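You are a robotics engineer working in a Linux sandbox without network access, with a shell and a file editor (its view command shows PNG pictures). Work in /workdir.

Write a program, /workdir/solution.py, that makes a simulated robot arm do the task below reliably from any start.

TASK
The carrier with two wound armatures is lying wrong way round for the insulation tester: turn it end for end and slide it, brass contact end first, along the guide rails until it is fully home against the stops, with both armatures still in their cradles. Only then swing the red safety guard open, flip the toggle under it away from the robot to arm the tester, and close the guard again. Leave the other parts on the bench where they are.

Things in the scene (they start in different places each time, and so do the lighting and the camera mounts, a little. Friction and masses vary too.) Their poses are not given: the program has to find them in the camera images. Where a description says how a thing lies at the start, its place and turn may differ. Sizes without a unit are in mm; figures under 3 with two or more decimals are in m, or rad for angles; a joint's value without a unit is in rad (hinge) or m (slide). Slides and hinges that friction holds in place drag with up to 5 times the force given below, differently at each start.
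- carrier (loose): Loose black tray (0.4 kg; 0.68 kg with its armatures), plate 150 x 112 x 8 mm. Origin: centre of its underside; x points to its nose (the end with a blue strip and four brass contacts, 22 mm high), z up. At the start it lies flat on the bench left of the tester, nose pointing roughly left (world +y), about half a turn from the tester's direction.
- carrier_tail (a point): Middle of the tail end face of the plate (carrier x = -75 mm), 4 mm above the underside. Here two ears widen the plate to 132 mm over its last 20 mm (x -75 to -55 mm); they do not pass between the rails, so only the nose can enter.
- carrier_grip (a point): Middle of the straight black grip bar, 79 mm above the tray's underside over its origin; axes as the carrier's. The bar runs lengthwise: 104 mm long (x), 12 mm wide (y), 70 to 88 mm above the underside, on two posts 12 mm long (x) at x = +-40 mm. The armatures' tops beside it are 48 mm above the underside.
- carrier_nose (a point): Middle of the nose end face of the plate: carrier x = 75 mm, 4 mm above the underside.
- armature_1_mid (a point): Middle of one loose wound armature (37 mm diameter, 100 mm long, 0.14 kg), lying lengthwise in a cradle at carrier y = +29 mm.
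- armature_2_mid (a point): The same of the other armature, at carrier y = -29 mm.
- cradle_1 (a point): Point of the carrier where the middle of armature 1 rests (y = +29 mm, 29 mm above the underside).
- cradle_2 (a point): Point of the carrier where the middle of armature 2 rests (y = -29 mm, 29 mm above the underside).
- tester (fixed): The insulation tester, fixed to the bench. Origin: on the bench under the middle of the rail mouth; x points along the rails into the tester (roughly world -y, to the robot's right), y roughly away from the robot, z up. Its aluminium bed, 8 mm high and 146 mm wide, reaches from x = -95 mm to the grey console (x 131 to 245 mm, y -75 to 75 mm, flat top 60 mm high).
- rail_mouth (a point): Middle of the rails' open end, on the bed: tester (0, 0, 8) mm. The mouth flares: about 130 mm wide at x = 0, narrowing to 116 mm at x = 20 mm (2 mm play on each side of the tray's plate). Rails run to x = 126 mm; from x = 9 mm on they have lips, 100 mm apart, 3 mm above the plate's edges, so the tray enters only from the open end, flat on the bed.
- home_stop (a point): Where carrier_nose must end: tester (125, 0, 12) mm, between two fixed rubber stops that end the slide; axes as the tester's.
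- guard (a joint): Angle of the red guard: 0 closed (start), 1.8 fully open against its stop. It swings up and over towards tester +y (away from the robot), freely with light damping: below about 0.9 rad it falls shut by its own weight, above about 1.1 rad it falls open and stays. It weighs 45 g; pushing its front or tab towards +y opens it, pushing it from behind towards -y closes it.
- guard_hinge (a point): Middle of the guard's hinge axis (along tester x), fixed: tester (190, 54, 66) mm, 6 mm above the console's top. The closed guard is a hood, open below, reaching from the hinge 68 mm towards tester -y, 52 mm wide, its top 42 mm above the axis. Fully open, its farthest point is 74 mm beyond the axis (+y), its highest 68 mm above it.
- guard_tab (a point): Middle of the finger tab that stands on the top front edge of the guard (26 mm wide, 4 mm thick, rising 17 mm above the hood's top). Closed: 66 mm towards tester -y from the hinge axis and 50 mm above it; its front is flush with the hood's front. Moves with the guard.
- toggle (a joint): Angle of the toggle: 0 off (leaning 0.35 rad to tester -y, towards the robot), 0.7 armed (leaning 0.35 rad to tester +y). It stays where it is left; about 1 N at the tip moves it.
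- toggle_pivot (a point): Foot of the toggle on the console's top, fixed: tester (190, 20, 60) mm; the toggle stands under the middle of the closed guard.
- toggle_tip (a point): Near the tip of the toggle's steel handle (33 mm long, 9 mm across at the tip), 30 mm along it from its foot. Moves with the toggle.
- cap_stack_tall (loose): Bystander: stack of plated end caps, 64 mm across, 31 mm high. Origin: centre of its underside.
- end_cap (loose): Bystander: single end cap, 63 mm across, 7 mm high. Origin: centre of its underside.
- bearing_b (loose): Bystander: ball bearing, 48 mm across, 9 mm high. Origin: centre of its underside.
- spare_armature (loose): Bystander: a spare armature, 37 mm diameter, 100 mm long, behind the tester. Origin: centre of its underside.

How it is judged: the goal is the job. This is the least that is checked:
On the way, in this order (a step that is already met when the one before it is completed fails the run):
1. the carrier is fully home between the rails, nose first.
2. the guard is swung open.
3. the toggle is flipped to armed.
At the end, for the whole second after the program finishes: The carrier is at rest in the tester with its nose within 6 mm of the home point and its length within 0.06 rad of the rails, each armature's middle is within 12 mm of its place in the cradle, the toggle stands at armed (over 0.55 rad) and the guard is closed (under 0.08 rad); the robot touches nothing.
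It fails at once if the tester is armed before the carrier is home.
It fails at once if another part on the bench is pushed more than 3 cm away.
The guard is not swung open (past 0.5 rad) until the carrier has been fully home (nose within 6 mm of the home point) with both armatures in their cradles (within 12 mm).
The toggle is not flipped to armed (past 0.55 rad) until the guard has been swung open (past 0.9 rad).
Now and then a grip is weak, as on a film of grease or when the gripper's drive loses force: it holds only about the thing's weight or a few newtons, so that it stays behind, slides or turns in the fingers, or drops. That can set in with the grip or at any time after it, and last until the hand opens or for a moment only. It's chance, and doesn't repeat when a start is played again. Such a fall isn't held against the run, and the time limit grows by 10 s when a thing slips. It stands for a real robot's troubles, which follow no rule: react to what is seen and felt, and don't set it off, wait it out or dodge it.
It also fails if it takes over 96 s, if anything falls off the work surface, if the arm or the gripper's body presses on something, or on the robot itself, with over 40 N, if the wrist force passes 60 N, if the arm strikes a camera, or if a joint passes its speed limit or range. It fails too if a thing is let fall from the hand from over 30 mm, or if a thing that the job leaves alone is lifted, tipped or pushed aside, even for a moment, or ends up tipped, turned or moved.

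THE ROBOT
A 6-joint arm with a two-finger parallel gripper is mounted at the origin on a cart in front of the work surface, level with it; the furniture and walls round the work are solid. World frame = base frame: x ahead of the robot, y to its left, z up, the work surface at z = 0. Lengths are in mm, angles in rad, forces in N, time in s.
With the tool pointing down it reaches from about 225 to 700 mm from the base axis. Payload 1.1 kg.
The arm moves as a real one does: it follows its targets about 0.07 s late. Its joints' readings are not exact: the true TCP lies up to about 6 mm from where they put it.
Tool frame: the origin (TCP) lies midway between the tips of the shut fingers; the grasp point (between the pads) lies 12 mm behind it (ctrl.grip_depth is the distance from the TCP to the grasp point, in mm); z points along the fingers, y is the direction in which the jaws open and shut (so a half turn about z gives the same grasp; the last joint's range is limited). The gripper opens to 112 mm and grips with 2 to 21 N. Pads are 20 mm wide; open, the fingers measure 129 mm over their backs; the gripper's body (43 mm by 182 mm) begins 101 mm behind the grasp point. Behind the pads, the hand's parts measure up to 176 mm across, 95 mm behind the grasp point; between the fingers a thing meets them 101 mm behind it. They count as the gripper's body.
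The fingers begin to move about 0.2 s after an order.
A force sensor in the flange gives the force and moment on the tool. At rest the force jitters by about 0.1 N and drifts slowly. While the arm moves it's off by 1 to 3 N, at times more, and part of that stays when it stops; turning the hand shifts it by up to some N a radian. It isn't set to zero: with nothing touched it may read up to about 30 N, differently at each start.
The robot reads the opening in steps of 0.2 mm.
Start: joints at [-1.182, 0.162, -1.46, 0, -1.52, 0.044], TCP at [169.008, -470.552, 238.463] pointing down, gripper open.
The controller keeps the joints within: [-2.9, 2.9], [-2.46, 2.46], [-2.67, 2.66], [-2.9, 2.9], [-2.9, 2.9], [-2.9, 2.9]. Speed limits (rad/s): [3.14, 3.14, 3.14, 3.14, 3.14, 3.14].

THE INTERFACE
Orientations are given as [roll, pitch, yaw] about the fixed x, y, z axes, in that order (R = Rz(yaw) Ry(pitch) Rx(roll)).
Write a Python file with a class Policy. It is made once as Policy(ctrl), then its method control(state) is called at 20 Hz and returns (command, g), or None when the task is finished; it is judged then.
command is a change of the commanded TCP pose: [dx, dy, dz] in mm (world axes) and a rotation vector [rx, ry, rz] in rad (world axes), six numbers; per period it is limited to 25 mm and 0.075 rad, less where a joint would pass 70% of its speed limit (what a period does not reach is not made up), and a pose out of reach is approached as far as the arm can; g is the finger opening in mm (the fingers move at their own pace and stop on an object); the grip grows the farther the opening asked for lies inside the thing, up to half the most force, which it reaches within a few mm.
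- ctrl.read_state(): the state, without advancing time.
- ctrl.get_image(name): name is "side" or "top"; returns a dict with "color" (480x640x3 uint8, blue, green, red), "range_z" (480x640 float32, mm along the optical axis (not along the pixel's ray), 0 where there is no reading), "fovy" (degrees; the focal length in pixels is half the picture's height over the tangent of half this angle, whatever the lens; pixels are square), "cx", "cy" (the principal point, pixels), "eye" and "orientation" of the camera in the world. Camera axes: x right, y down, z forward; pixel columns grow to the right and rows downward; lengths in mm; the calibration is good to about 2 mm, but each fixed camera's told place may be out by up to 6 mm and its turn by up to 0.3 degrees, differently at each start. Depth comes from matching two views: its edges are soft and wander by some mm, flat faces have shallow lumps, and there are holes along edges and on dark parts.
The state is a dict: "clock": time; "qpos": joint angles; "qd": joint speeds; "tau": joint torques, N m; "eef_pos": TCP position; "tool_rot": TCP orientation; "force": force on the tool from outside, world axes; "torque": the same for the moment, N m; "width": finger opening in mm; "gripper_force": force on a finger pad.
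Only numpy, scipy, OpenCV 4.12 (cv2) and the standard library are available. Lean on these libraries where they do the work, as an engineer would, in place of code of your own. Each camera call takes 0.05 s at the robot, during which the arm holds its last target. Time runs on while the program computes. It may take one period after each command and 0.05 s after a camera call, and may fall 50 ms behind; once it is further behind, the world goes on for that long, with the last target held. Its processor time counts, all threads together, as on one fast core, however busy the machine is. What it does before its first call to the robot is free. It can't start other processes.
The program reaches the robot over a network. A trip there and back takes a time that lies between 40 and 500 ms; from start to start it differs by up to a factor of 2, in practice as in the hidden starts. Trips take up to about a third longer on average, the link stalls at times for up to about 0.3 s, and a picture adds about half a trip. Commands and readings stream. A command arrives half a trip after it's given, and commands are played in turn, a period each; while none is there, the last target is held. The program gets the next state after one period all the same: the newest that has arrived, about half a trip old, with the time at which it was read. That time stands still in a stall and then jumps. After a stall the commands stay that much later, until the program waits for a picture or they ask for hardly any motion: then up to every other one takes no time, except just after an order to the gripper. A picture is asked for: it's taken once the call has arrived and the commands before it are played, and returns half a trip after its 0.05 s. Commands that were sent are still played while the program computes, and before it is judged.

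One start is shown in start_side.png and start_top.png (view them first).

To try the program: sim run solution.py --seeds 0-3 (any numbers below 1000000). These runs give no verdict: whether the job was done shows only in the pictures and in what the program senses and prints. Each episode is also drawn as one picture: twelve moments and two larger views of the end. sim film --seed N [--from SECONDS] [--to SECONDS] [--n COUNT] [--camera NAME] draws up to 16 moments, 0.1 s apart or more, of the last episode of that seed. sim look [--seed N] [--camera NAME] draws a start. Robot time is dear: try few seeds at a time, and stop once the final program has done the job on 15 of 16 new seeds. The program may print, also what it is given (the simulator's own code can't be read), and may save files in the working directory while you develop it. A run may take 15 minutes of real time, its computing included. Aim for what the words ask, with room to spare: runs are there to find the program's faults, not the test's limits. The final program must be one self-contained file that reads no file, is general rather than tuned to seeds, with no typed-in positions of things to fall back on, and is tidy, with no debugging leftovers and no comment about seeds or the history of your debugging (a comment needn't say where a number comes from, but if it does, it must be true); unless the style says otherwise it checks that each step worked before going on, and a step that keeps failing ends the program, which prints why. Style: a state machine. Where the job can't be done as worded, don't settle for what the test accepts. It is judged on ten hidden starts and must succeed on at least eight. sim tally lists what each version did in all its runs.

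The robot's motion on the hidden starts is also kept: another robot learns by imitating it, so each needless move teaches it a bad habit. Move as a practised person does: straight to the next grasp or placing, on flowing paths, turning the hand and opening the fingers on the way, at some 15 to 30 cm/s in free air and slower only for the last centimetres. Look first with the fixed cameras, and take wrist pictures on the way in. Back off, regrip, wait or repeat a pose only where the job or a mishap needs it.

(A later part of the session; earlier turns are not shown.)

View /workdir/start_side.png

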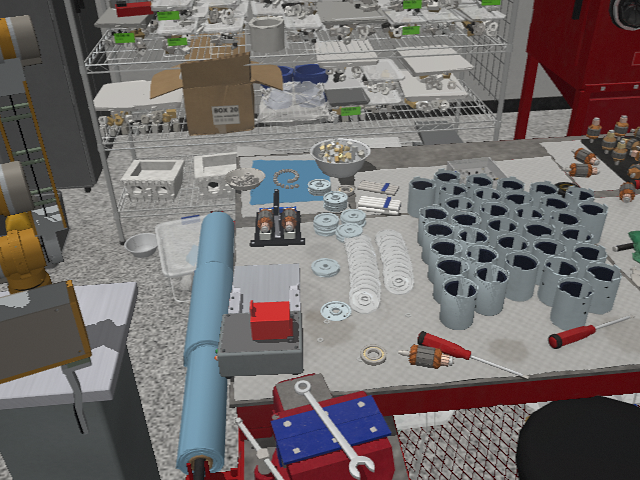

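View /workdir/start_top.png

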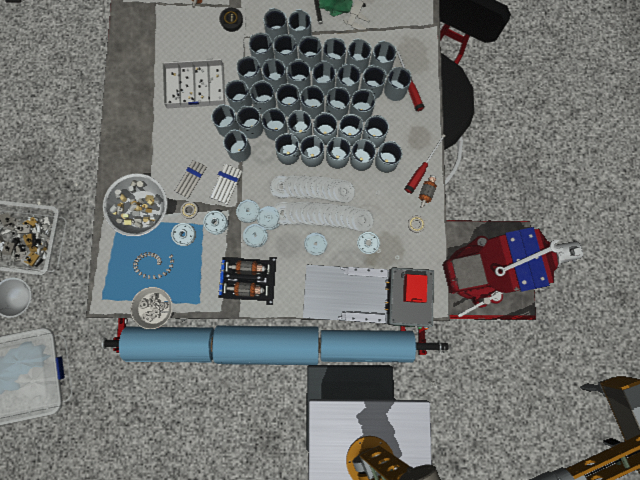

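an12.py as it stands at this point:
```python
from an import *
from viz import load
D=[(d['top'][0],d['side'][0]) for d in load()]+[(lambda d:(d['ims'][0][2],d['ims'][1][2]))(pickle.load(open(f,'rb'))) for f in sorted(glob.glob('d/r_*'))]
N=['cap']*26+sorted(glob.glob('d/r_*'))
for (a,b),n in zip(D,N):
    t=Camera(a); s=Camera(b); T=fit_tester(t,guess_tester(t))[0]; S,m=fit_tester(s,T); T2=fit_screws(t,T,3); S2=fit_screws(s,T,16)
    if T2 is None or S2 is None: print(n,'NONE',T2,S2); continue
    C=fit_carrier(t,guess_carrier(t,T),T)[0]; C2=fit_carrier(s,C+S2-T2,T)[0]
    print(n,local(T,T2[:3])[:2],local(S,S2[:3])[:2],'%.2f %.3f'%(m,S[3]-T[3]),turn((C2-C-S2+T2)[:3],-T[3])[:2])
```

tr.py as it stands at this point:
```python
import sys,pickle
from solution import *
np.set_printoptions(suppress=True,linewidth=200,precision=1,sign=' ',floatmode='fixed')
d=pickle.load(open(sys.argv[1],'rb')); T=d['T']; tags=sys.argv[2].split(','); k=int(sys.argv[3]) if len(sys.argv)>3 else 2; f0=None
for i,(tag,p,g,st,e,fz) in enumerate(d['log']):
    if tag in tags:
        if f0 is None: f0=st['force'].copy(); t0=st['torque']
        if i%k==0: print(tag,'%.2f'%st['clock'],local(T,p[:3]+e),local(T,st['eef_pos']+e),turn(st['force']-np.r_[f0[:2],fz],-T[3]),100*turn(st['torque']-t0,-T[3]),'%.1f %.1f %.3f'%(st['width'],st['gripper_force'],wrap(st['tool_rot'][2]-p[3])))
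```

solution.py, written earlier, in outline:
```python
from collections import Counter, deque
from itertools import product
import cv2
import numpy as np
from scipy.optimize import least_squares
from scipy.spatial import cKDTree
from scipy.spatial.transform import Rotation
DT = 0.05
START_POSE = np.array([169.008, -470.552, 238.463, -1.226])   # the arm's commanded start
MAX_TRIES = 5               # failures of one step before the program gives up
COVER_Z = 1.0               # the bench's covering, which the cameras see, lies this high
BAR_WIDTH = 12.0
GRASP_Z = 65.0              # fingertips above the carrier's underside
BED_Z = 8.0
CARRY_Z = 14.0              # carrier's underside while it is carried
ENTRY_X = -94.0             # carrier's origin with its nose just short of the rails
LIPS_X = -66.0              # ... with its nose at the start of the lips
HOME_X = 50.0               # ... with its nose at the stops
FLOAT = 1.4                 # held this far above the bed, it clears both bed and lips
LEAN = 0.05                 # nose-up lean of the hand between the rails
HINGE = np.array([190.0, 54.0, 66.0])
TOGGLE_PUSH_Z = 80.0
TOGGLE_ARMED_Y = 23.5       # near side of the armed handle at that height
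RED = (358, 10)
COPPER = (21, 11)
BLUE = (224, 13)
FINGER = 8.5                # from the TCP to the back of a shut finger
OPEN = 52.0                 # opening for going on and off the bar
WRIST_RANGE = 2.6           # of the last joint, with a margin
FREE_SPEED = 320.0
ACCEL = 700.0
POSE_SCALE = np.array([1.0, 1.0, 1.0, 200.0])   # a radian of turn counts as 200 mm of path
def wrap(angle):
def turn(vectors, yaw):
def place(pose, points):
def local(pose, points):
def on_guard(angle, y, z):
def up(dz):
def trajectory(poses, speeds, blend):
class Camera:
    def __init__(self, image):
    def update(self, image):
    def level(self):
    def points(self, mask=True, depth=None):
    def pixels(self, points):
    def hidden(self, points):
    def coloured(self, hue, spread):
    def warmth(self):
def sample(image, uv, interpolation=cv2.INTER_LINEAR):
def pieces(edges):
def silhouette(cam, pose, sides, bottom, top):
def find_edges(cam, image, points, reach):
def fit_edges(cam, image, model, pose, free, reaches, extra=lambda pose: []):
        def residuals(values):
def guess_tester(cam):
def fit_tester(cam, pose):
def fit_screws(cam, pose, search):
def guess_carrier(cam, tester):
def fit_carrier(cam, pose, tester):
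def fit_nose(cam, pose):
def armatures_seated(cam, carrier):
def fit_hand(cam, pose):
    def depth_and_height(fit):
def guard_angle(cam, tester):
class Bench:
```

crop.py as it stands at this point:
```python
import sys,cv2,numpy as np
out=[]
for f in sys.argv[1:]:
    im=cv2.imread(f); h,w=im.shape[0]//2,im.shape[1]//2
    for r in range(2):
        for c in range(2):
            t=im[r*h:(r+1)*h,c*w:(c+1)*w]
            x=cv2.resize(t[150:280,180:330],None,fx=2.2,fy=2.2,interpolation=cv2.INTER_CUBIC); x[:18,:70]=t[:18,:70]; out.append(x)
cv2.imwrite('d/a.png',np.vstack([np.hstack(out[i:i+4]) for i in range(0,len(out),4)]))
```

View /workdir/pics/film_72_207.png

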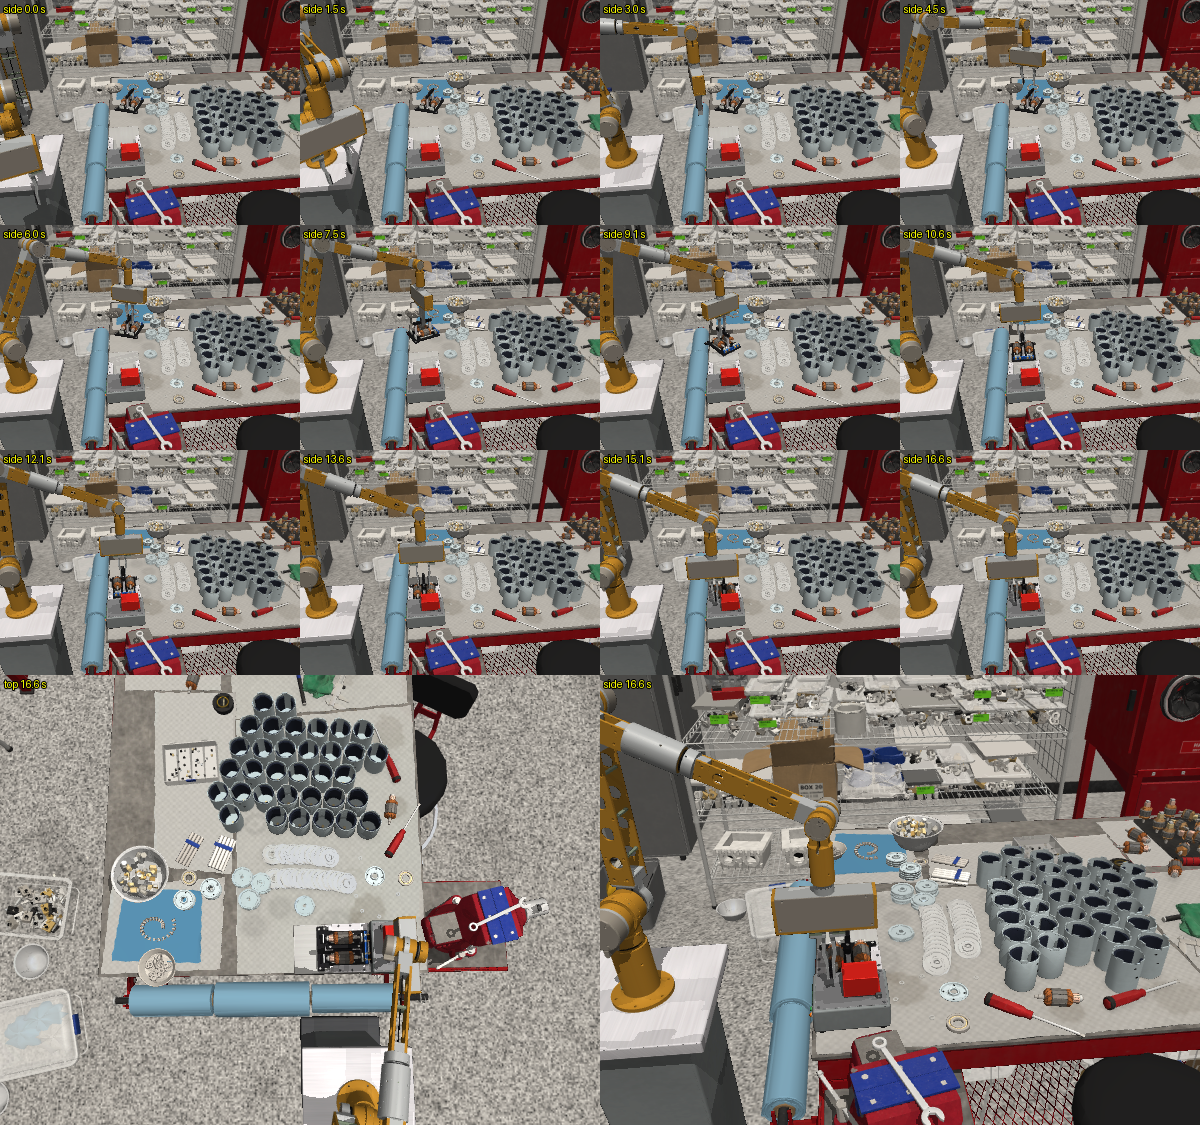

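```bash
cd /workdir && cat solution.py dbg_tail.py > dbg.py; sim run dbg.py --seeds 207 | tail -8; cat > an12.py <<'E'
import sys,pickle,glob,os
from solution import *
np.set_printoptions(suppress=True,linewidth=250,precision=1)
out=[]
for f in sorted(glob.glob('d/r_*.pkl'),key=os.path.getmtime):
    d=pickle.load(open(f,'rb')); T=d['T']
    if 'eyes' not in d or 'rots' not in d: continue
    top=Camera(d['ims'][0][2]); top.eye=d['eyes'][0]; top.rot=d['rots'][0]
    for tag,n,im,st in [i for i in d['ims'] if i[1]=='top']:
        top.update(im)
        g=guess_carrier(top,T)
        if g is None: print(f,tag,None); continue
        g[2]=BED_Z * np.clip((local(T, g[:3])[0] + 170) / 75, 0, 1)
        c,m=fit_carrier(top,g,T)
        p = local(c, top.points(top.coloured(*COPPER))); p = p[(abs(p[:, 0]) < 80) & (p[:, 2] > 15)]
        r=[]
        for y in (-29,29):
            own=p[abs(p[:,1]-y)<25]
            for x in (-20,20):
                w=own[abs(own[:,0]-x)<16]; r.append('%d %s'%(len(w),np.median(w,0)-[x,y,0] if len(w) else ''))
        print(f,tag,'%.2f'%m,armatures_seated(top,c),*r)
u,v=top.pixels(c[:3]).astype(int); k=5; R=50
cr=lambda a: cv2.resize(a[v-R:v+R,u-R:u+R],None,fx=k,fy=k,interpolation=cv2.INTER_NEAREST)
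m=np.dstack([top.depth>0,top.coloured(*COPPER),top.coloured(*COPPER)]).astype(np.uint8)*200
cv2.imwrite('d/a.png',np.hstack([cr(im['color']),cr(m)]))
E
python3 an12.py
```

View /workdir/d/a.png

```text
    8.7 s: the carrier slipped; trying again.
      8.7 let_go [-1.35 -3.52  0.54] C [-305.43   47.43    0.    270.97] H [-175.79    4.63   83.04] load 1.9
      9.5 relocate [-1.35 -3.52  0.54] C [-305.43   47.43    0.    270.97] H [-166.54    4.76   84.04] load 0.1
        fit_carrier (array([443.68, 268.82,   0.  ,  -0.59]), np.float64(1.0))
    Stopped: an armature is not in its cradle.
    d/r_953.pkl
seed 207 drawn, picture: /workdir/pics/film_73_207.png
1 run
d/r_6515.pkl survey 1.00 True 74 [-1.5  2.  40.8] 63 [ 1.1  1.  41.6] 79 [-0.6  1.7 38.8] 66 [ 2.   0.3 35.7]
d/r_6515.pkl land None
d/r_6515.pkl relocate 1.00 True 78 [-1.3 -1.8 39.3] 65 [ 1.9  0.9 34.7] 76 [-1.7 -2.4 35.3] 59 [ 1.7 -2.  31.8]
d/r_6515.pkl go_to_guard 1.00 True 83 [-1.1 -0.1 37.1] 58 [ 2.1  2.6 33.8] 80 [-1.8 -0.6 33.6] 67 [ 1.6 -0.5 36.9]
d/r_5885.pkl survey 1.00 True 69 [-0.5  0.7 37.5] 60 [ 1.8  0.6 42.4] 72 [-1.2 -1.4 40.4] 59 [ 1.7  0.3 38.9]
d/r_5885.pkl go_to_guard 1.00 True 74 [-0.8 -0.4 39. ] 66 [ 1.4 -0.5 37.8] 70 [-1.1 -0.6 40. ] 64 [ 2.  -1.6 38.5]
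d/r_488.pkl survey 0.91 True 79 [-1.5 -0.4 36.5] 59 [ 1.8  1.2 36.7] 83 [-2.1  1.8 39.9] 63 [ 2.6  1.9 34.7]
d/r_488.pkl go_to_guard 1.00 True 78 [-2.8 -0.7 41.8] 65 [ 1.4 -0.8 41.4] 80 [-2.4 -1.8 43.2] 59 [ 1.6 -0.9 37.2]
d/r_1821.pkl survey 1.00 True 98 [-2.1  1.  33.6] 59 [ 2.3  1.  34.8] 98 [-2.7 -0.1 35.5] 64 [ 1.7 -0.3 37.2]
d/r_1821.pkl relocate 1.00 True 97 [-2.1  0.2 40.4] 71 [ 2.8  0.6 36.1] 93 [-2.5 -0.6 39.6] 70 [ 2.  -0.7 34.6]
d/r_1821.pkl relocate 1.00 True 96 [-2.3 -0.8 37.8] 72 [ 2.1  1.2 34.9] 95 [-2.1 -0.7 38.2] 71 [ 2.6  0.7 36.7]
d/r_1821.pkl go_to_guard 1.00 True 97 [-2.7 -0.6 39.1] 71 [ 1.7 -0.6 39.6] 97 [-2.2 -1.6 42. ] 68 [ 2.8 -0.3 37.3]
d/r_2799.pkl survey 1.00 True 73 [-1.2  0.7 40.5] 59 [ 2.   0.9 39.2] 77 [-1.4 -0.3 39.2] 62 [ 0.5  0.7 40.8]
d/r_2799.pkl go_to_guard 0.80 True 74 [-1.  -1.1 38.7] 64 [ 1.3 -0.8 38.9] 69 [-2.3 -2.  39.3] 64 [ 0.4  0.2 38.4]
d/r_14714.pkl survey 1.00 True 80 [-1.8  0.5 41.7] 64 [ 1.5  0.7 40. ] 72 [-0.7 -1.1 38.4] 68 [ 1.3 -0.2 39.6]
d/r_14714.pkl go_to_guard 0.80 True 74 [-1.5  0.1 40.2] 68 [ 0.4 -0.3 40.4] 79 [-1.6 -2.1 38.8] 67 [ 0.7 -0.2 39.1]
d/r_3487.pkl survey 1.00 True 73 [-1.8  2.1 36.2] 64 [ 1.4 -0.5 42.1] 76 [-1.7  1.  39.5] 58 [ 1.3  1.  35.4]
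d/r_3487.pkl slide 1.00 True 71 [-1.2  0.4 39.8] 68 [ 2.8 -1.7 36.3] 69 [-1.8 -0.8 41.7] 64 [ 2.3 -1.6 40.6]
d/r_6441.pkl survey 1.00 True 52 [-1.7 -1.6 43.2] 49 [ 1.1  1.3 40.7] 59 [ 0.2  0.4 38. ] 56 [ 1.   1.7 44.5]
d/r_6441.pkl slide 1.00 True 61 [-0.5  0.5 39.7] 61 [ 1.8 -1.  39.4] 58 [-1.7 -0.1 41.6] 55 [ 1.1 -0.6 36.6]
d/r_6456.pkl survey 1.00 True 72 [-2.2  0.7 41.1] 54 [ 1.2  0.2 39.2] 66 [-1.3  0.9 36.8] 62 [ 1.5  2.1 39.6]
d/r_6456.pkl go_to_guard 1.00 True 72 [-1.5 -1.2 39.8] 65 [ 1.  -0.3 39.4] 76 [-2.4 -2.3 39.7] 63 [ 2.4 -0.  37.5]
d/r_9726.pkl survey 0.95 True 81 [-1.7 -0.5 38.8] 62 [ 1.7  1.1 40.9] 82 [-3.2 -0.2 40.6] 62 [ 2.4  0.5 35.8]
d/r_9726.pkl relocate 1.00 True 73 [-1.5  0.2 39.1] 65 [ 1.   0.2 36.5] 78 [-1.4 -1.3 41. ] 66 [ 1.3 -0.2 39.8]
d/r_9726.pkl go_to_guard 1.00 True 75 [-2.1 -1.4 39.5] 65 [ 2.3  0.3 32.5] 73 [-2.6 -1.7 40.9] 63 [ 1.2 -0.9 42.4]
d/r_4223.pkl survey 1.00 True 68 [-2.7  0.3 44.9] 55 [ 1.7  0.8 40.7] 73 [-1.2  1.4 35.2] 61 [ 1.9  1.4 39.7]
d/r_4223.pkl relocate 1.00 True 72 [ 0.2 -0.8 38.9] 58 [ 3.   1.1 34.9] 63 [-5.7 -0.4 46.2] 57 [-2.7  0.1 35.3]
d/r_4223.pkl go_to_guard 0.90 True 77 [ 0.6 -2.  38.8] 57 [ 3.8 -0.4 38.5] 65 [-5.3 -1.3 37.5] 63 [-3.2 -0.4 42.9]
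d/r_5200.pkl survey 1.00 True 73 [-1.7  2.2 40.1] 57 [ 1.4  0.1 39.8] 73 [-1.3 -0.8 41.1] 55 [ 1.5 -1.1 39.6]
d/r_5200.pkl relocate 0.95 True 67 [-3.2 -0.3 41.5] 69 [-0.3  0.5 43. ] 60 [-3.2  1.  43.3] 56 [-0.   1.9 45.6]
d/r_5200.pkl go_to_guard 0.90 True 70 [-1.9 -0.1 40.3] 61 [ 1.1 -1.  35.6] 73 [-1.4 -2.  40. ] 61 [ 1.4 -1.3 38.7]
d/r_280.pkl survey 1.00 True 71 [-1.1  3.2 39. ] 61 [ 1.5  0.5 37.7] 79 [-0.9  0.3 35.1] 61 [ 1.  -0.9 40.4]
d/r_280.pkl relocate 1.00 True 77 [ 0.1 -2.3 36.9] 68 [ 3.  -1.4 35. ] 67 [-3.2 -3.9 40.9] 61 [-1.2 -0.8 42.4]
d/r_280.pkl go_to_guard 0.90 True 74 [-1.7  1.  37.9] 64 [ 1.3  1.8 37.8] 74 [-4.8 -1.8 41.6] 66 [-2.7 -2.  40.9]
d/r_3216.pkl survey 1.00 True 69 [ 0.1 -0.4 38. ] 55 [ 1.  -0.5 38.4] 70 [-1.7 -0.8 40.1] 58 [ 0.6  0.4 42. ]
d/r_3216.pkl relocate 1.00 True 67 [-0.8  0.3 36.6] 56 [ 1.6  0.5 38.7] 68 [-1.8 -0.3 39.8] 58 [ 1.  -0.7 41.5]
d/r_3216.pkl go_to_guard 1.00 True 66 [-2.2 -0.2 38.3] 63 [ 1.3 -0.5 41.2] 67 [-1.3 -2.1 38.9] 62 [ 0.3 -2.5 41.5]
d/r_8042.pkl survey 0.95 True 88 [-2.7  0.8 40. ] 58 [ 1.9 -0.6 42.1] 84 [-1.6  1.4 37.4] 64 [ 2.1  1.1 39.2]
d/r_8042.pkl relocate 0.95 True 83 [-2.3  0.2 36.1] 68 [ 1.   1.1 38.9] 75 [-2.2 -0.4 41.4] 65 [ 1.5 -2.1 38.3]
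d/r_8042.pkl go_to_guard 1.00 True 79 [-1.4 -0.4 40.6] 67 [ 1.6 -0.6 39. ] 81 [-1.6 -2.  39.7] 63 [ 1.8 -1.  37.3]
d/r_2784.pkl survey 1.00 True 68 [-1.6  0.2 41.7] 53 [ 1.1  1.2 41.6] 68 [-0.5 -1.  36.1] 52 [ 1.9 -1.4 37.6]
d/r_2784.pkl relocate 1.00 True 63 [-1.4 -0.5 39.4] 60 [ 1.4  0.7 36.8] 59 [-1.3  0.4 40.8] 63 [ 1.6 -1.1 38.5]
d/r_2784.pkl go_to_guard 0.90 True 62 [-1.6 -0.3 44.5] 59 [ 1.4  1.2 37.8] 62 [-1.7 -1.2 41.8] 62 [ 0.5 -0.9 36.7]
d/r_7170.pkl survey 1.00 True 65 [-2.4  1.1 44.9] 54 [ 1.2 -0.6 43.9] 80 [-1.   2.1 38. ] 62 [ 1.6  1.2 39.5]
d/r_7170.pkl go_to_guard 0.90 True 72 [-0.7 -0.4 37.2] 65 [ 1.8  0.5 38.6] 70 [-1.6 -1.3 41.3] 62 [ 1.3  0.9 40.6]
d/r_6932.pkl survey 0.95 True 88 [-2.4  0.4 35.6] 57 [ 0.6  1.4 44.2] 90 [-2.2  1.1 35.4] 62 [ 1.3  0.1 37.6]
d/r_6932.pkl relocate 1.00 True 85 [-1.1 -1.8 37.4] 64 [ 2.7 -0.1 40.4] 70 [-2.4 -3.2 43.5] 61 [ 1.8 -1.6 42.6]
d/r_6932.pkl go_to_guard 1.00 True 87 [-2.  -0.  36.1] 69 [ 1.3  0.4 37.4] 78 [-3.4 -0.9 41.4] 62 [ 1.8 -1.7 38.3]
d/r_16249.pkl survey 1.00 True 85 [-2.4  0.3 36.8] 61 [ 1.9  1.6 38.3] 82 [-2.   0.2 37.6] 59 [ 2.7 -0.7 35.6]
d/r_16249.pkl relocate 1.00 True 77 [-3.6 -0.6 39.8] 68 [ 0.5  2.  41.6] 76 [-2.9 -0.3 41.2] 65 [ 1.   1.6 43.8]
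d/r_16249.pkl go_to_guard 1.00 True 90 [-2.6 -1.4 37.5] 70 [ 1.1  0.2 40.2] 86 [-2.4 -2.3 39.8] 64 [ 1.1 -0.8 41.4]
d/r_5312.pkl survey 1.00 True 68 [-1.5  0.1 42. ] 56 [-0.4  0.9 44.8] 67 [-0.2  0.1 34.5] 54 [ 1.2  0.3 42.4]
d/r_5312.pkl go_to_guard 1.00 True 67 [-1.6 -1.6 36.7] 60 [ 0.6 -1.6 40.7] 65 [-2.1 -1.2 44.7] 58 [ 1.8 -1.  39.5]
d/r_5312.pkl go_to_guard 1.00 True 63 [-1.4 -0.6 37.6] 57 [ 1.  -1.  38.9] 64 [-1.8 -0.8 41.8] 58 [ 1.  -0.1 36.7]
d/r_953.pkl survey 1.00 True 70 [-1.5  1.6 36. ] 52 [ 1.5  1.3 38.4] 75 [-2.4  0.5 40.4] 51 [ 0.5  2.2 39.8]
d/r_953.pkl relocate 1.00 False 63 [-2.  -1.7 40.3] 58 [ 2.1  0.2 35.2] 0  0
```

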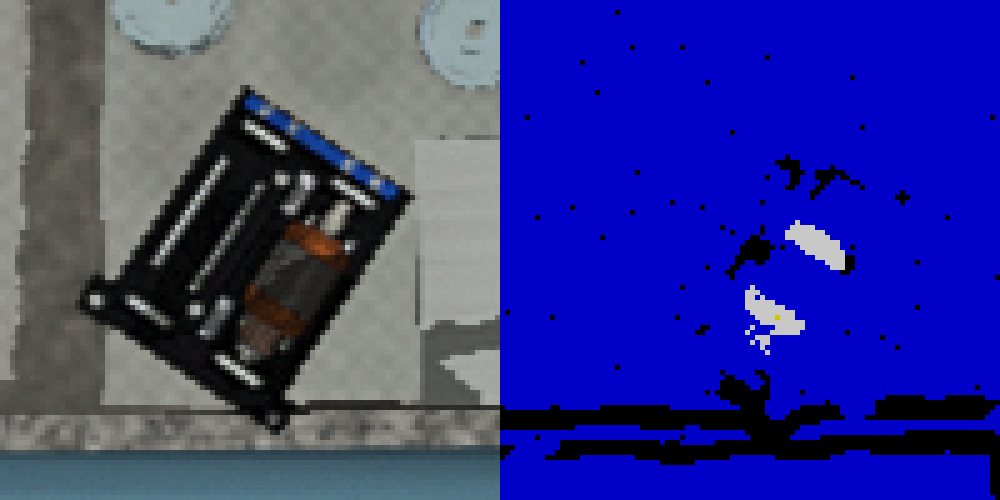

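```bash
cd /workdir && python3 tr.py d/r_953.pkl carry,let_go,relocate 1 | sed -n 25,72p; f(){ sim film --seed $1 --from $2 --to $3 --n 4 --camera side | cut -d' ' -f2; }; python3 crop.py $(f 207 8.1 8.4) $(f 207 8.5 8.8) $(f 207 8.9 9.5) ; python3 -c "
import cv2
im=cv2.imread('pics/film_72_207.png'); cv2.imwrite('d/b.png',cv2.hconcat([cv2.resize(im[900:1000,290:390],None,fx=6,fy=6,interpolation=cv2.INTER_CUBIC),cv2.resize(im[910:1010,800:900],None,fx=6,fy=6,interpolation=cv2.INTER_CUBIC)]))"
```

View /workdir/d/a.png

View /workdir/d/b.png

```text
carry 7.42 [-242.7    7.2   78.8] [-261.4   12.8   77.1] [ 0.2  2.9 -5.3] [ 24.5 -20.5   4.6] 11.9 10.5 0.218
carry 7.47 [-240.9    6.7   78.8] [-258.0   11.2   77.1] [ 0.2  1.3 -6.4] [ 23.4 -20.3   3.6] 11.9 10.5 0.198
carry 7.53 [-239.7    6.4   78.8] [-254.1    9.6   77.1] [ 1.4  0.3 -6.6] [ 17.9 -24.5   5.0] 11.9 10.5 0.165
carry 7.57 [-238.6    6.1   78.8] [-250.9    8.3   77.1] [ 0.9  0.8 -5.8] [ 17.8 -24.6   2.8] 11.9 10.5 0.140
carry 7.61 [-237.0    5.7   78.8] [-248.0    7.1   77.1] [ 0.8  1.4 -5.8] [ 19.2 -24.3   5.0] 11.9 10.5 0.127
carry 7.67 [-234.7    5.1   78.8] [-244.1    5.6   77.2] [ 0.7  1.2 -6.3] [ 18.5 -22.5   2.9] 11.9 10.5 0.112
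carry 7.72 [-231.8    4.5   78.8] [-242.2    4.9   77.3] [ 0.6  1.4 -5.7] [ 19.0 -24.1   3.7] 11.9 10.5 0.128
carry 7.78 [-228.3    3.8   78.8] [-240.5    4.3   77.3] [ 0.2  1.1 -6.1] [ 16.5 -24.1   4.0] 11.9 10.5 0.153
carry 7.82 [-224.1    3.1   78.8] [-239.8    4.3   77.3] [ 0.3  1.4 -5.6] [ 14.2 -20.3   4.6] 11.9 10.5 0.192
carry 7.88 [-219.5    2.5   78.8] [-238.5    4.6   77.2] [-0.4  1.6 -6.2] [ 19.4 -29.3   4.0] 11.9 10.5 0.227
carry 7.92 [-214.8    2.0   78.8] [-237.1    4.7   77.2] [ 0.6  2.2 -5.7] [ 26.9 -20.4   4.7] 11.9 10.5 0.264
carry 7.97 [-210.1    1.7   78.8] [-234.4    4.1   77.4] [ 0.5  2.2 -5.7] [ 21.4 -23.6   4.4] 11.9 10.5 0.289
carry 8.03 [-205.3    1.4   78.8] [-230.2    3.1   77.2] [ 0.7  1.6 -6.4] [ 19.3 -25.6   1.9] 11.9 10.5 0.298
carry 8.07 [-200.6    1.3   78.8] [-226.8    2.5   77.2] [ 0.4  1.3 -5.5] [ 15.6 -27.1   3.1] 11.9 10.5 0.315
carry 8.11 [-195.9    1.2   78.8] [-223.0    1.9   77.2] [ 0.2  1.9 -5.8] [ 15.6 -25.3   3.1] 11.9 10.5 0.328
carry 8.17 [-191.2    1.2   78.8] [-217.4    1.1   77.3] [ 0.3  2.6 -5.1] [ 18.5 -32.5   2.0] 11.9 10.5 0.319
carry 8.22 [-186.5    1.3   78.8] [-212.4    0.5   77.3] [ 1.6  2.8 -6.0] [ 18.5 -32.7   2.3] 11.9 10.5 0.319
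carry 8.27 [-181.8    1.5   78.8] [-207.4   -0.0   77.3] [ 1.2  2.0 -6.5] [ 15.7 -32.6   1.9] 11.9 10.5 0.319
carry 8.32 [-177.1    1.6   78.8] [-202.4   -0.5   77.3] [ 0.8  1.4 -6.4] [ 17.2 -32.9   0.6] 11.9 10.5 0.319
carry 8.38 [-172.6    1.8   78.8] [-196.7   -1.0   77.4] [ 0.5  2.6 -6.5] [ 18.3 -33.0   0.7] 11.9 10.5 0.305
carry 8.42 [-168.9    2.0   78.8] [-192.7   -1.0   77.4] [ 0.6  2.1 -6.9] [ 15.0 -32.0  -0.6] 11.9 10.5 0.303
carry 8.47 [-165.7    2.2   78.8] [-187.3   -0.8   77.5] [ 0.8  2.1 -5.9] [ 18.2 -33.4  -0.2] 11.9 10.5 0.272
carry 8.49 [-163.2    2.3   78.8] [-185.7   -0.7   77.5] [ 1.2  2.7 -5.4] [ 17.9 -33.7  -0.7] 11.9 10.5 0.284
carry 8.57 [-161.3    2.4   78.8] [-179.2   -0.1   77.8] [-2.0 -0.4 -4.9] [-14.1  29.7  14.3] 12.1 10.6 0.213
carry 8.62 [-160.0    2.5   78.8] [-178.9    2.4   79.0] [-4.9  3.2 -2.7] [ 27.6  80.5  14.6] 12.1 10.6 0.184
carry 8.67 [-158.6    2.6   78.8] [-177.1    3.9   81.4] [-3.7  2.2 -0.4] [ 15.7  87.5  17.4] 12.4 10.8 0.157
let_go 8.72 [-158.6    2.6   78.8] [-175.8    4.6   83.0] [-4.5  1.9  0.3] [   8.9  124.1   22.4] 12.7 11.0 0.114
let_go 8.76 [-158.6    2.6   78.8] [-175.1    4.9   83.9] [-4.9  1.8  0.7] [   6.2  136.7   22.1] 13.0 11.2 0.092
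let_go 8.82 [-158.6    2.6   78.8] [-173.9    5.7   85.3] [-6.7  1.5  1.8] [   7.0  148.7   22.9] 13.4 11.4 0.057
let_go 8.88 [-158.6    2.6   78.8] [-173.3    6.0   86.0] [-6.4  0.7  2.7] [   6.0  156.0   24.2] 13.5 11.5 0.039
let_go 8.91 [-158.6    2.6   78.8] [-172.9    6.2   86.4] [-7.3  0.5  2.6] [   3.3  162.3   24.2] 13.5 11.5 0.028
let_go 8.97 [-158.6    2.6   78.8] [-172.5    6.4   86.9] [-6.9  1.1  2.0] [   9.5  154.1   23.6] 13.7 11.5 0.019
let_go 9.03 [-158.6    2.6   78.8] [-172.5    6.3   86.9] [-7.1  0.4  2.3] [   5.7  154.9   26.1] 13.7 11.6 0.018
let_go 9.07 [-158.6    2.6   78.8] [-172.5    6.2   86.8] [-7.0  0.5  2.3] [   3.4  157.7   26.2] 13.7 11.6 0.018
let_go 9.12 [-158.6    2.6   78.8] [-172.5    6.3   86.9] [-7.2  0.7  2.4] [   5.6  158.0   25.5] 13.7 11.6 0.017
let_go 9.17 [-158.6    2.6   78.8] [-172.5    6.2   86.9] [-7.2  0.9  2.5] [   6.5  158.2   25.7] 13.7 11.6 0.017
let_go 9.20 [-158.6    2.6   78.8] [-172.5    6.2   86.8] [-7.3  1.0  2.4] [   4.6  158.2   25.5] 13.7 11.6 0.017
let_go 9.27 [-158.6    2.6   78.8] [-172.5    6.3   86.9] [-7.1  0.8  2.1] [   5.1  156.8   24.9] 13.7 11.6 0.017
let_go 9.32 [-158.6    2.6   78.8] [-170.5    6.5   86.3] [-3.6  2.1  1.5] [ 15.3  96.7   5.4] 16.6 2.8 0.012
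let_go 9.37 [-158.6    2.6   78.8] [-169.5    6.0   85.7] [-3.0  1.3  0.2] [ 10.4  58.7   2.3] 21.0 2.0 0.011
let_go 9.41 [-158.6    2.6   78.8] [-168.5    5.6   85.0] [-2.7  2.4 -1.2] [ 19.0  59.5   4.1] 26.1 1.9 0.010
relocate 9.47 [-158.6    2.6   79.7] [-166.5    4.8   84.0] [-2.9  2.4 -0.8] [ 15.3  55.8   3.4] 33.7 1.8 0.008
relocate 9.52 [-158.6    2.6   82.2] [-164.9    4.2   83.2] [-2.9  2.1 -0.7] [ 18.3  49.3   4.4] 40.3 1.8 0.007
relocate 9.57 [-158.6    2.6   86.3] [-163.0    3.9   82.3] [-2.4  3.2 -1.1] [ 19.3  50.4   5.4] 47.8 1.8 0.005
relocate 9.62 [-158.6    2.6   92.2] [-162.3    3.7   81.8] [-3.1  2.6 -0.2] [ 16.0  65.0   7.5] 50.5 2.0 0.004
relocate 9.67 [-158.6    2.6   99.7] [-162.0    3.7   81.7] [-3.5  2.6  0.0] [ 17.7  72.3   8.5] 51.3 2.1 0.004
relocate 9.71 [-158.6    2.6  108.8] [-161.7    3.6   81.8] [-3.8  2.8  0.0] [ 18.4  79.1   9.3] 51.8 2.3 0.003
relocate 9.78 [-158.3    2.5  118.7] [-161.0    3.0   82.4] [-3.8  3.6 -0.4] [ 38.9  81.0   7.2] 52.0 2.5 0.003
```

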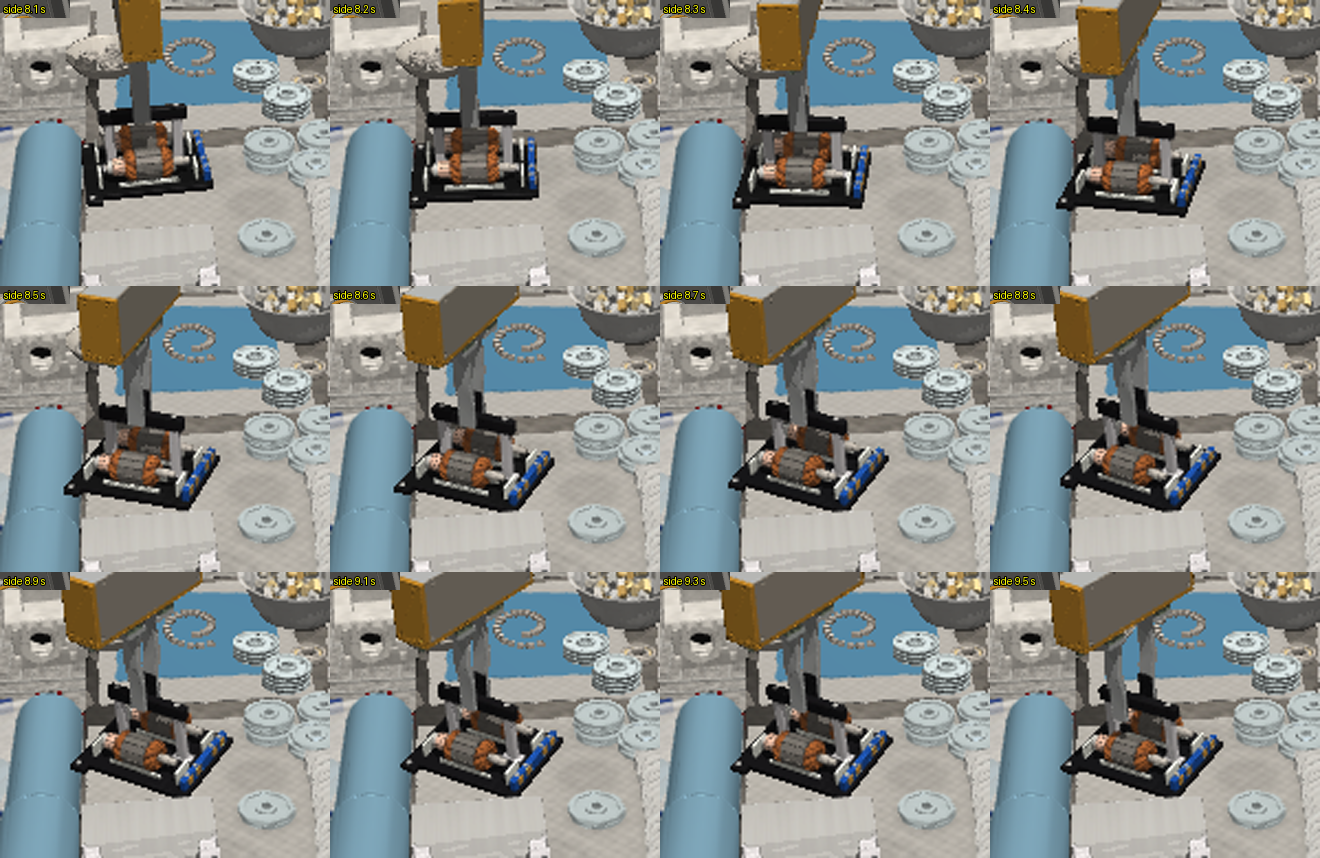

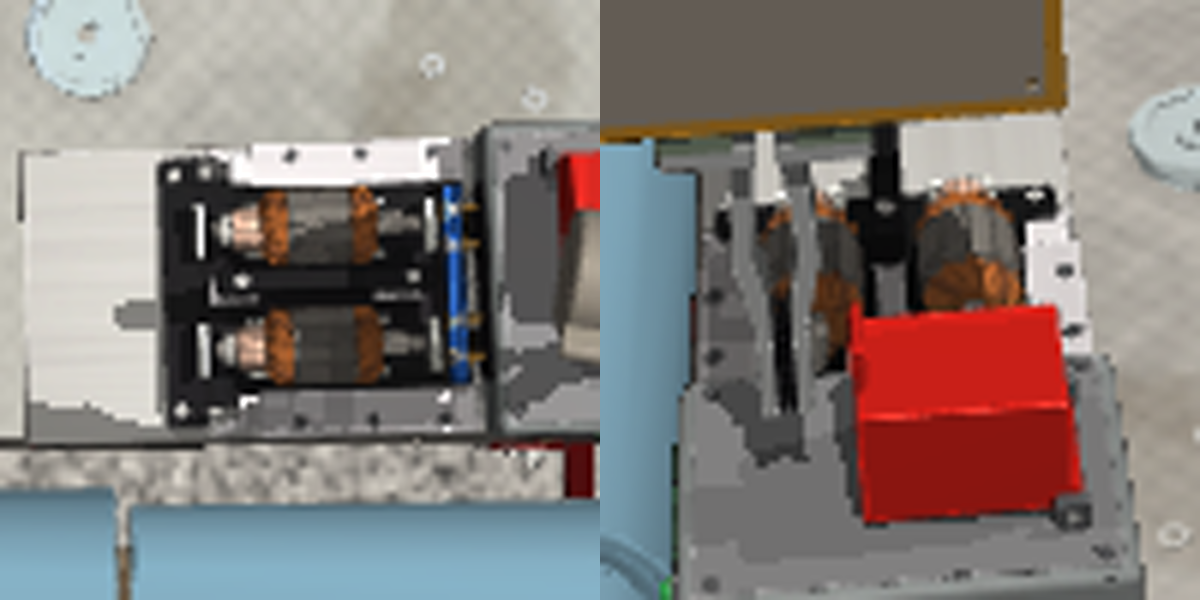

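```bash
cd /workdir && python3 tr.py d/r_953.pkl grip,carry 1 | sed -n 8,44p; python3 - <<'E'
import pickle,numpy as np
from scipy.spatial.transform import Rotation as R
np.set_printoptions(suppress=True,precision=3,linewidth=200)
for f in ('953','7170','6932'):
  d=pickle.load(open(f'd/r_{f}.pkl','rb'))
  print(f)
  for r in [r for r in d['log'] if r[0]=='carry'][:60:5]:
    print(R.from_euler('xyz',r[3]['tool_rot']).as_matrix()[:,2], r[3]['qpos'])
E
```

```text
grip 5.81 [-305.4   47.4   65.0] [-302.7   46.7   63.6] [-0.3  0.1 -0.7] [-1.2  0.7  1.0] 51.8 0.0 -0.002
grip 5.87 [-305.4   47.4   65.0] [-304.0   48.0   63.8] [-0.1 -0.0 -0.3] [-1.6  0.3 -1.0] 47.4 0.0 -0.002
grip 5.90 [-305.4   47.4   65.0] [-304.4   48.4   64.1] [-0.2 -0.2 -0.1] [ 0.6  0.3 -0.4] 43.7 0.0 -0.002
grip 5.97 [-305.4   47.4   65.0] [-304.4   48.0   64.4] [-0.1 -0.1 -0.8] [-1.6 -0.3  0.8] 34.2 0.0 -0.002
grip 6.01 [-305.4   47.4   65.0] [-304.4   47.8   64.5] [-0.2  0.1 -0.4] [ 0.0 -0.8  0.5] 29.8 0.0 -0.002
grip 6.07 [-305.4   47.4   65.0] [-304.5   47.6   64.7] [-0.3 -0.2 -0.5] [-0.7 -0.4 -0.3] 22.0 0.0 -0.001
grip 6.11 [-305.4   47.4   65.0] [-304.6   47.5   64.8] [ 0.0 -0.6 -0.4] [ 0.3  1.0 -0.6] 16.5 0.0 -0.001
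grip 6.15 [-304.9   46.8   65.0] [-304.9   46.8   64.8] [-0.8 -0.6 -1.9] [-24.9  26.6  -0.1] 11.9 10.5 -0.000
carry 6.22 [-304.9   46.8   65.9] [-304.9   46.8   64.8] [-0.9 -1.0 -0.4] [-20.0  24.6  -1.2] 11.9 10.5 -0.000
carry 6.28 [-304.9   46.7   67.8] [-304.9   46.8   64.8] [-0.4 -0.6 -0.5] [-7.9  9.6 -0.3] 11.9 10.5 -0.000
carry 6.33 [-304.7   46.6   70.9] [-304.9   46.8   64.8] [ 0.3 -0.1 -0.4] [ 3.1 -1.0 -1.6] 11.9 10.5 0.002
carry 6.38 [-304.2   46.1   74.7] [-304.9   46.8   64.8] [-0.5 -0.6 -0.5] [-7.0  5.5  3.2] 11.9 10.5 0.010
carry 6.42 [-303.1   45.2   77.3] [-304.9   46.8   64.8] [-0.2 -0.4 -0.6] [-3.6  3.9  3.1] 11.9 10.5 0.024
carry 6.47 [-301.6   43.8   78.7] [-304.9   46.8   64.8] [-0.1 -0.6 -0.5] [-2.6  2.2  2.7] 11.9 10.5 0.044
carry 6.50 [-299.4   41.9   78.8] [-304.9   46.8   64.9] [-0.1 -0.5 -1.3] [-3.4  3.2  3.3] 11.9 10.5 0.072
carry 6.57 [-296.6   39.4   78.8] [-304.3   46.0   65.2] [-1.6  2.1 -6.1] [22.9 14.1 -0.5] 11.9 10.5 0.105
carry 6.62 [-293.2   36.4   78.8] [-302.4   44.2   67.9] [-0.1 -0.0 -5.6] [-0.8  1.8  0.1] 11.9 10.5 0.137
carry 6.65 [-289.3   32.9   78.8] [-302.1   44.1   69.7] [-1.0  0.1 -5.6] [-5.9  5.8  7.6] 11.9 10.5 0.187
carry 6.72 [-284.8   29.3   78.8] [-301.9   44.0   75.5] [-0.4  0.9 -4.3] [ 9.8  5.7  6.3] 11.9 10.5 0.218
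carry 6.78 [-280.3   25.9   78.8] [-300.6   42.6   77.2] [-0.0  0.2 -5.1] [ 15.0  13.5   1.4] 11.9 10.5 0.248
carry 6.81 [-276.3   23.0   78.8] [-299.1   41.0   77.2] [-1.1  1.5 -5.1] [ 18.8   6.8   1.6] 11.9 10.5 0.278
carry 6.88 [-272.8   20.8   78.8] [-294.9   36.7   77.1] [-0.7  1.2 -3.9] [ 12.5   5.1   1.3] 11.9 10.5 0.268
carry 6.92 [-269.9   19.0   78.8] [-291.2   33.0   77.1] [ 0.3  0.2 -4.2] [ 9.1  7.0  0.3] 11.9 10.5 0.255
carry 6.97 [-267.6   17.7   78.8] [-287.2   29.0   77.1] [ 0.0  0.1 -5.1] [ 3.7  3.4  3.3] 11.9 10.5 0.230
carry 7.02 [-265.9   16.8   78.8] [-283.7   26.0   77.1] [-1.1 -0.3 -4.5] [-0.5  7.1  2.9] 11.9 10.5 0.205
carry 7.08 [-264.3   16.0   78.8] [-278.7   22.5   77.1] [-1.3 -0.6 -4.8] [ 0.2  2.2  1.6] 11.9 10.5 0.165
carry 7.12 [-262.1   14.8   78.8] [-275.6   20.4   77.1] [-0.8  0.4 -4.5] [-1.2  0.8  3.0] 11.9 10.5 0.155
carry 7.14 [-259.3   13.5   78.8] [-274.0   19.4   77.1] [-0.8 -0.5 -4.8] [-1.0  1.2  3.5] 11.9 10.5 0.171
carry 7.22 [-255.9   12.0   78.8] [-270.0   17.1   77.1] [-0.9 -0.1 -6.1] [-0.4  2.1  1.9] 11.9 10.5 0.165
carry 7.28 [-251.9   10.3   78.8] [-267.9   16.0   77.1] [ 0.2  0.5 -5.8] [-2.1  2.7  2.7] 11.9 10.5 0.188
carry 7.33 [-248.2    9.0   78.8] [-266.3   15.2   77.1] [-0.8  0.6 -5.2] [ 2.0  4.7  2.4] 11.9 10.5 0.212
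carry 7.36 [-245.1    7.9   78.8] [-264.9   14.5   77.1] [-1.4  0.5 -5.4] [ 1.8  5.9  3.9] 11.9 10.5 0.233
carry 7.42 [-242.7    7.2   78.8] [-261.4   12.8   77.1] [-0.7  1.8 -5.3] [ 4.5  4.1  3.4] 11.9 10.5 0.218
carry 7.47 [-240.9    6.7   78.8] [-258.0   11.2   77.1] [-0.7  0.3 -6.4] [ 3.5  4.3  2.4] 11.9 10.5 0.198
carry 7.53 [-239.7    6.4   78.8] [-254.1    9.6   77.1] [ 0.5 -0.8 -6.6] [-2.0  0.1  3.9] 11.9 10.5 0.165
carry 7.57 [-238.6    6.1   78.8] [-250.9    8.3   77.1] [-0.0 -0.2 -5.8] [-2.1 -0.0  1.6] 11.9 10.5 0.140
carry 7.61 [-237.0    5.7   78.8] [-248.0    7.1   77.1] [-0.1  0.3 -5.8] [-0.8  0.3  3.8] 11.9 10.5 0.127
953
[-0.002 -0.001 -1.   ] [ 0.727  0.56  -1.342  0.    -1.242 -0.432]
[-0.002 -0.002 -1.   ] [ 0.727  0.56  -1.342 -0.    -1.242 -0.433]
[-0.002 -0.002 -1.   ] [ 0.726  0.541 -1.346 -0.    -1.258 -0.389]
[-0.001 -0.001 -1.   ] [ 0.724  0.486 -1.421  0.    -1.236 -0.181]
[-0.002 -0.002 -1.   ] [ 0.714  0.438 -1.489  0.    -1.217  0.026]
[-0.002 -0.001 -1.   ] [ 0.704  0.408 -1.531  0.    -1.205  0.177]
[-0.005 -0.004 -1.   ] [ 0.689  0.376 -1.573  0.    -1.199  0.348]
[-0.001 -0.    -1.   ] [ 0.679  0.359 -1.596  0.    -1.188  0.456]
[-0.003 -0.002 -1.   ] [ 0.65   0.324 -1.642  0.    -1.179  0.698]
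[-0.006 -0.004 -1.   ] [ 0.612  0.292 -1.684  0.    -1.174  0.972]
7170
[-0.004 -0.002 -1.   ] [ 0.704  0.623 -1.245  0.    -1.278 -1.286]
[-0.003 -0.002 -1.   ] [ 0.704  0.623 -1.245  0.    -1.277 -1.286]
[-0.004 -0.003 -1.   ] [ 0.707  0.601 -1.26   0.    -1.286 -1.274]
[-0.005 -0.005 -1.   ] [ 0.733  0.519 -1.372 -0.001 -1.257 -1.178]
[-0.001 -0.    -1.   ] [ 0.741  0.459 -1.457  0.001 -1.228 -1.038]
[-0.007 -0.005 -1.   ] [ 0.738  0.399 -1.537  0.001 -1.214 -0.818]
[-0.004 -0.003 -1.   ] [ 0.728  0.37  -1.572  0.001 -1.204 -0.681]
[ 0.002  0.002 -1.   ] [ 0.7    0.323 -1.626  0.    -1.19  -0.379]
[-0.005 -0.003 -1.   ] [ 0.666  0.293 -1.663  0.    -1.192 -0.102]
[-0.001 -0.    -1.   ] [ 0.634  0.269 -1.69   0.    -1.183  0.178]
[-0.001 -0.001 -1.   ] [ 0.602  0.253 -1.71   0.    -1.18   0.459]
[-0.002 -0.001 -1.   ] [ 0.58   0.242 -1.723 -0.    -1.178  0.712]
6932
[-0.005 -0.004 -1.   ] [ 0.678  0.483 -1.455 -0.    -1.21  -0.705]
[-0.004 -0.003 -1.   ] [ 0.677  0.482 -1.457  0.    -1.207 -0.705]
[-0.003 -0.002 -1.   ] [ 0.678  0.473 -1.459  0.001 -1.213 -0.687]
[ 0.     0.001 -1.   ] [ 0.679  0.434 -1.499  0.001 -1.208 -0.518]
[-0.007 -0.004 -1.   ] [ 0.673  0.383 -1.568  0.001 -1.198 -0.246]
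[-0.004 -0.002 -1.   ] [ 0.663  0.36  -1.598  0.001 -1.187 -0.111]
[-0.004 -0.002 -1.   ] [ 0.654  0.33  -1.637  0.001 -1.178  0.1  ]
[-0.004 -0.002 -1.   ] [ 0.641  0.313 -1.659  0.001 -1.173  0.227]
[-0.001  0.001 -1.   ] [ 0.629  0.29  -1.689  0.002 -1.163  0.433]
[-0.005 -0.002 -1.   ] [ 0.6    0.265 -1.72   0.001 -1.162  0.708]
[-0. -0. -1.] [ 0.577  0.25  -1.732 -0.    -1.16   0.857]
[ 0.003  0.002 -1.   ] [ 0.571  0.275 -1.735  0.001 -1.127  0.923]
```

```bash
cd /workdir && f(){ sim film --seed $1 --from $2 --to $3 --n 4 --camera side | cut -d' ' -f2; }; sed -e 's/t\[150:280,180:330\]/t[140:235,205:305]/; s/fx=2.2,fy=2.2/fx=3.4,fy=3.4/' crop.py > crop2.py; python3 crop2.py $(f 207 6.3 6.6) $(f 207 6.7 7.0) $(f 207 7.1 7.7)
```

View /workdir/d/a.png

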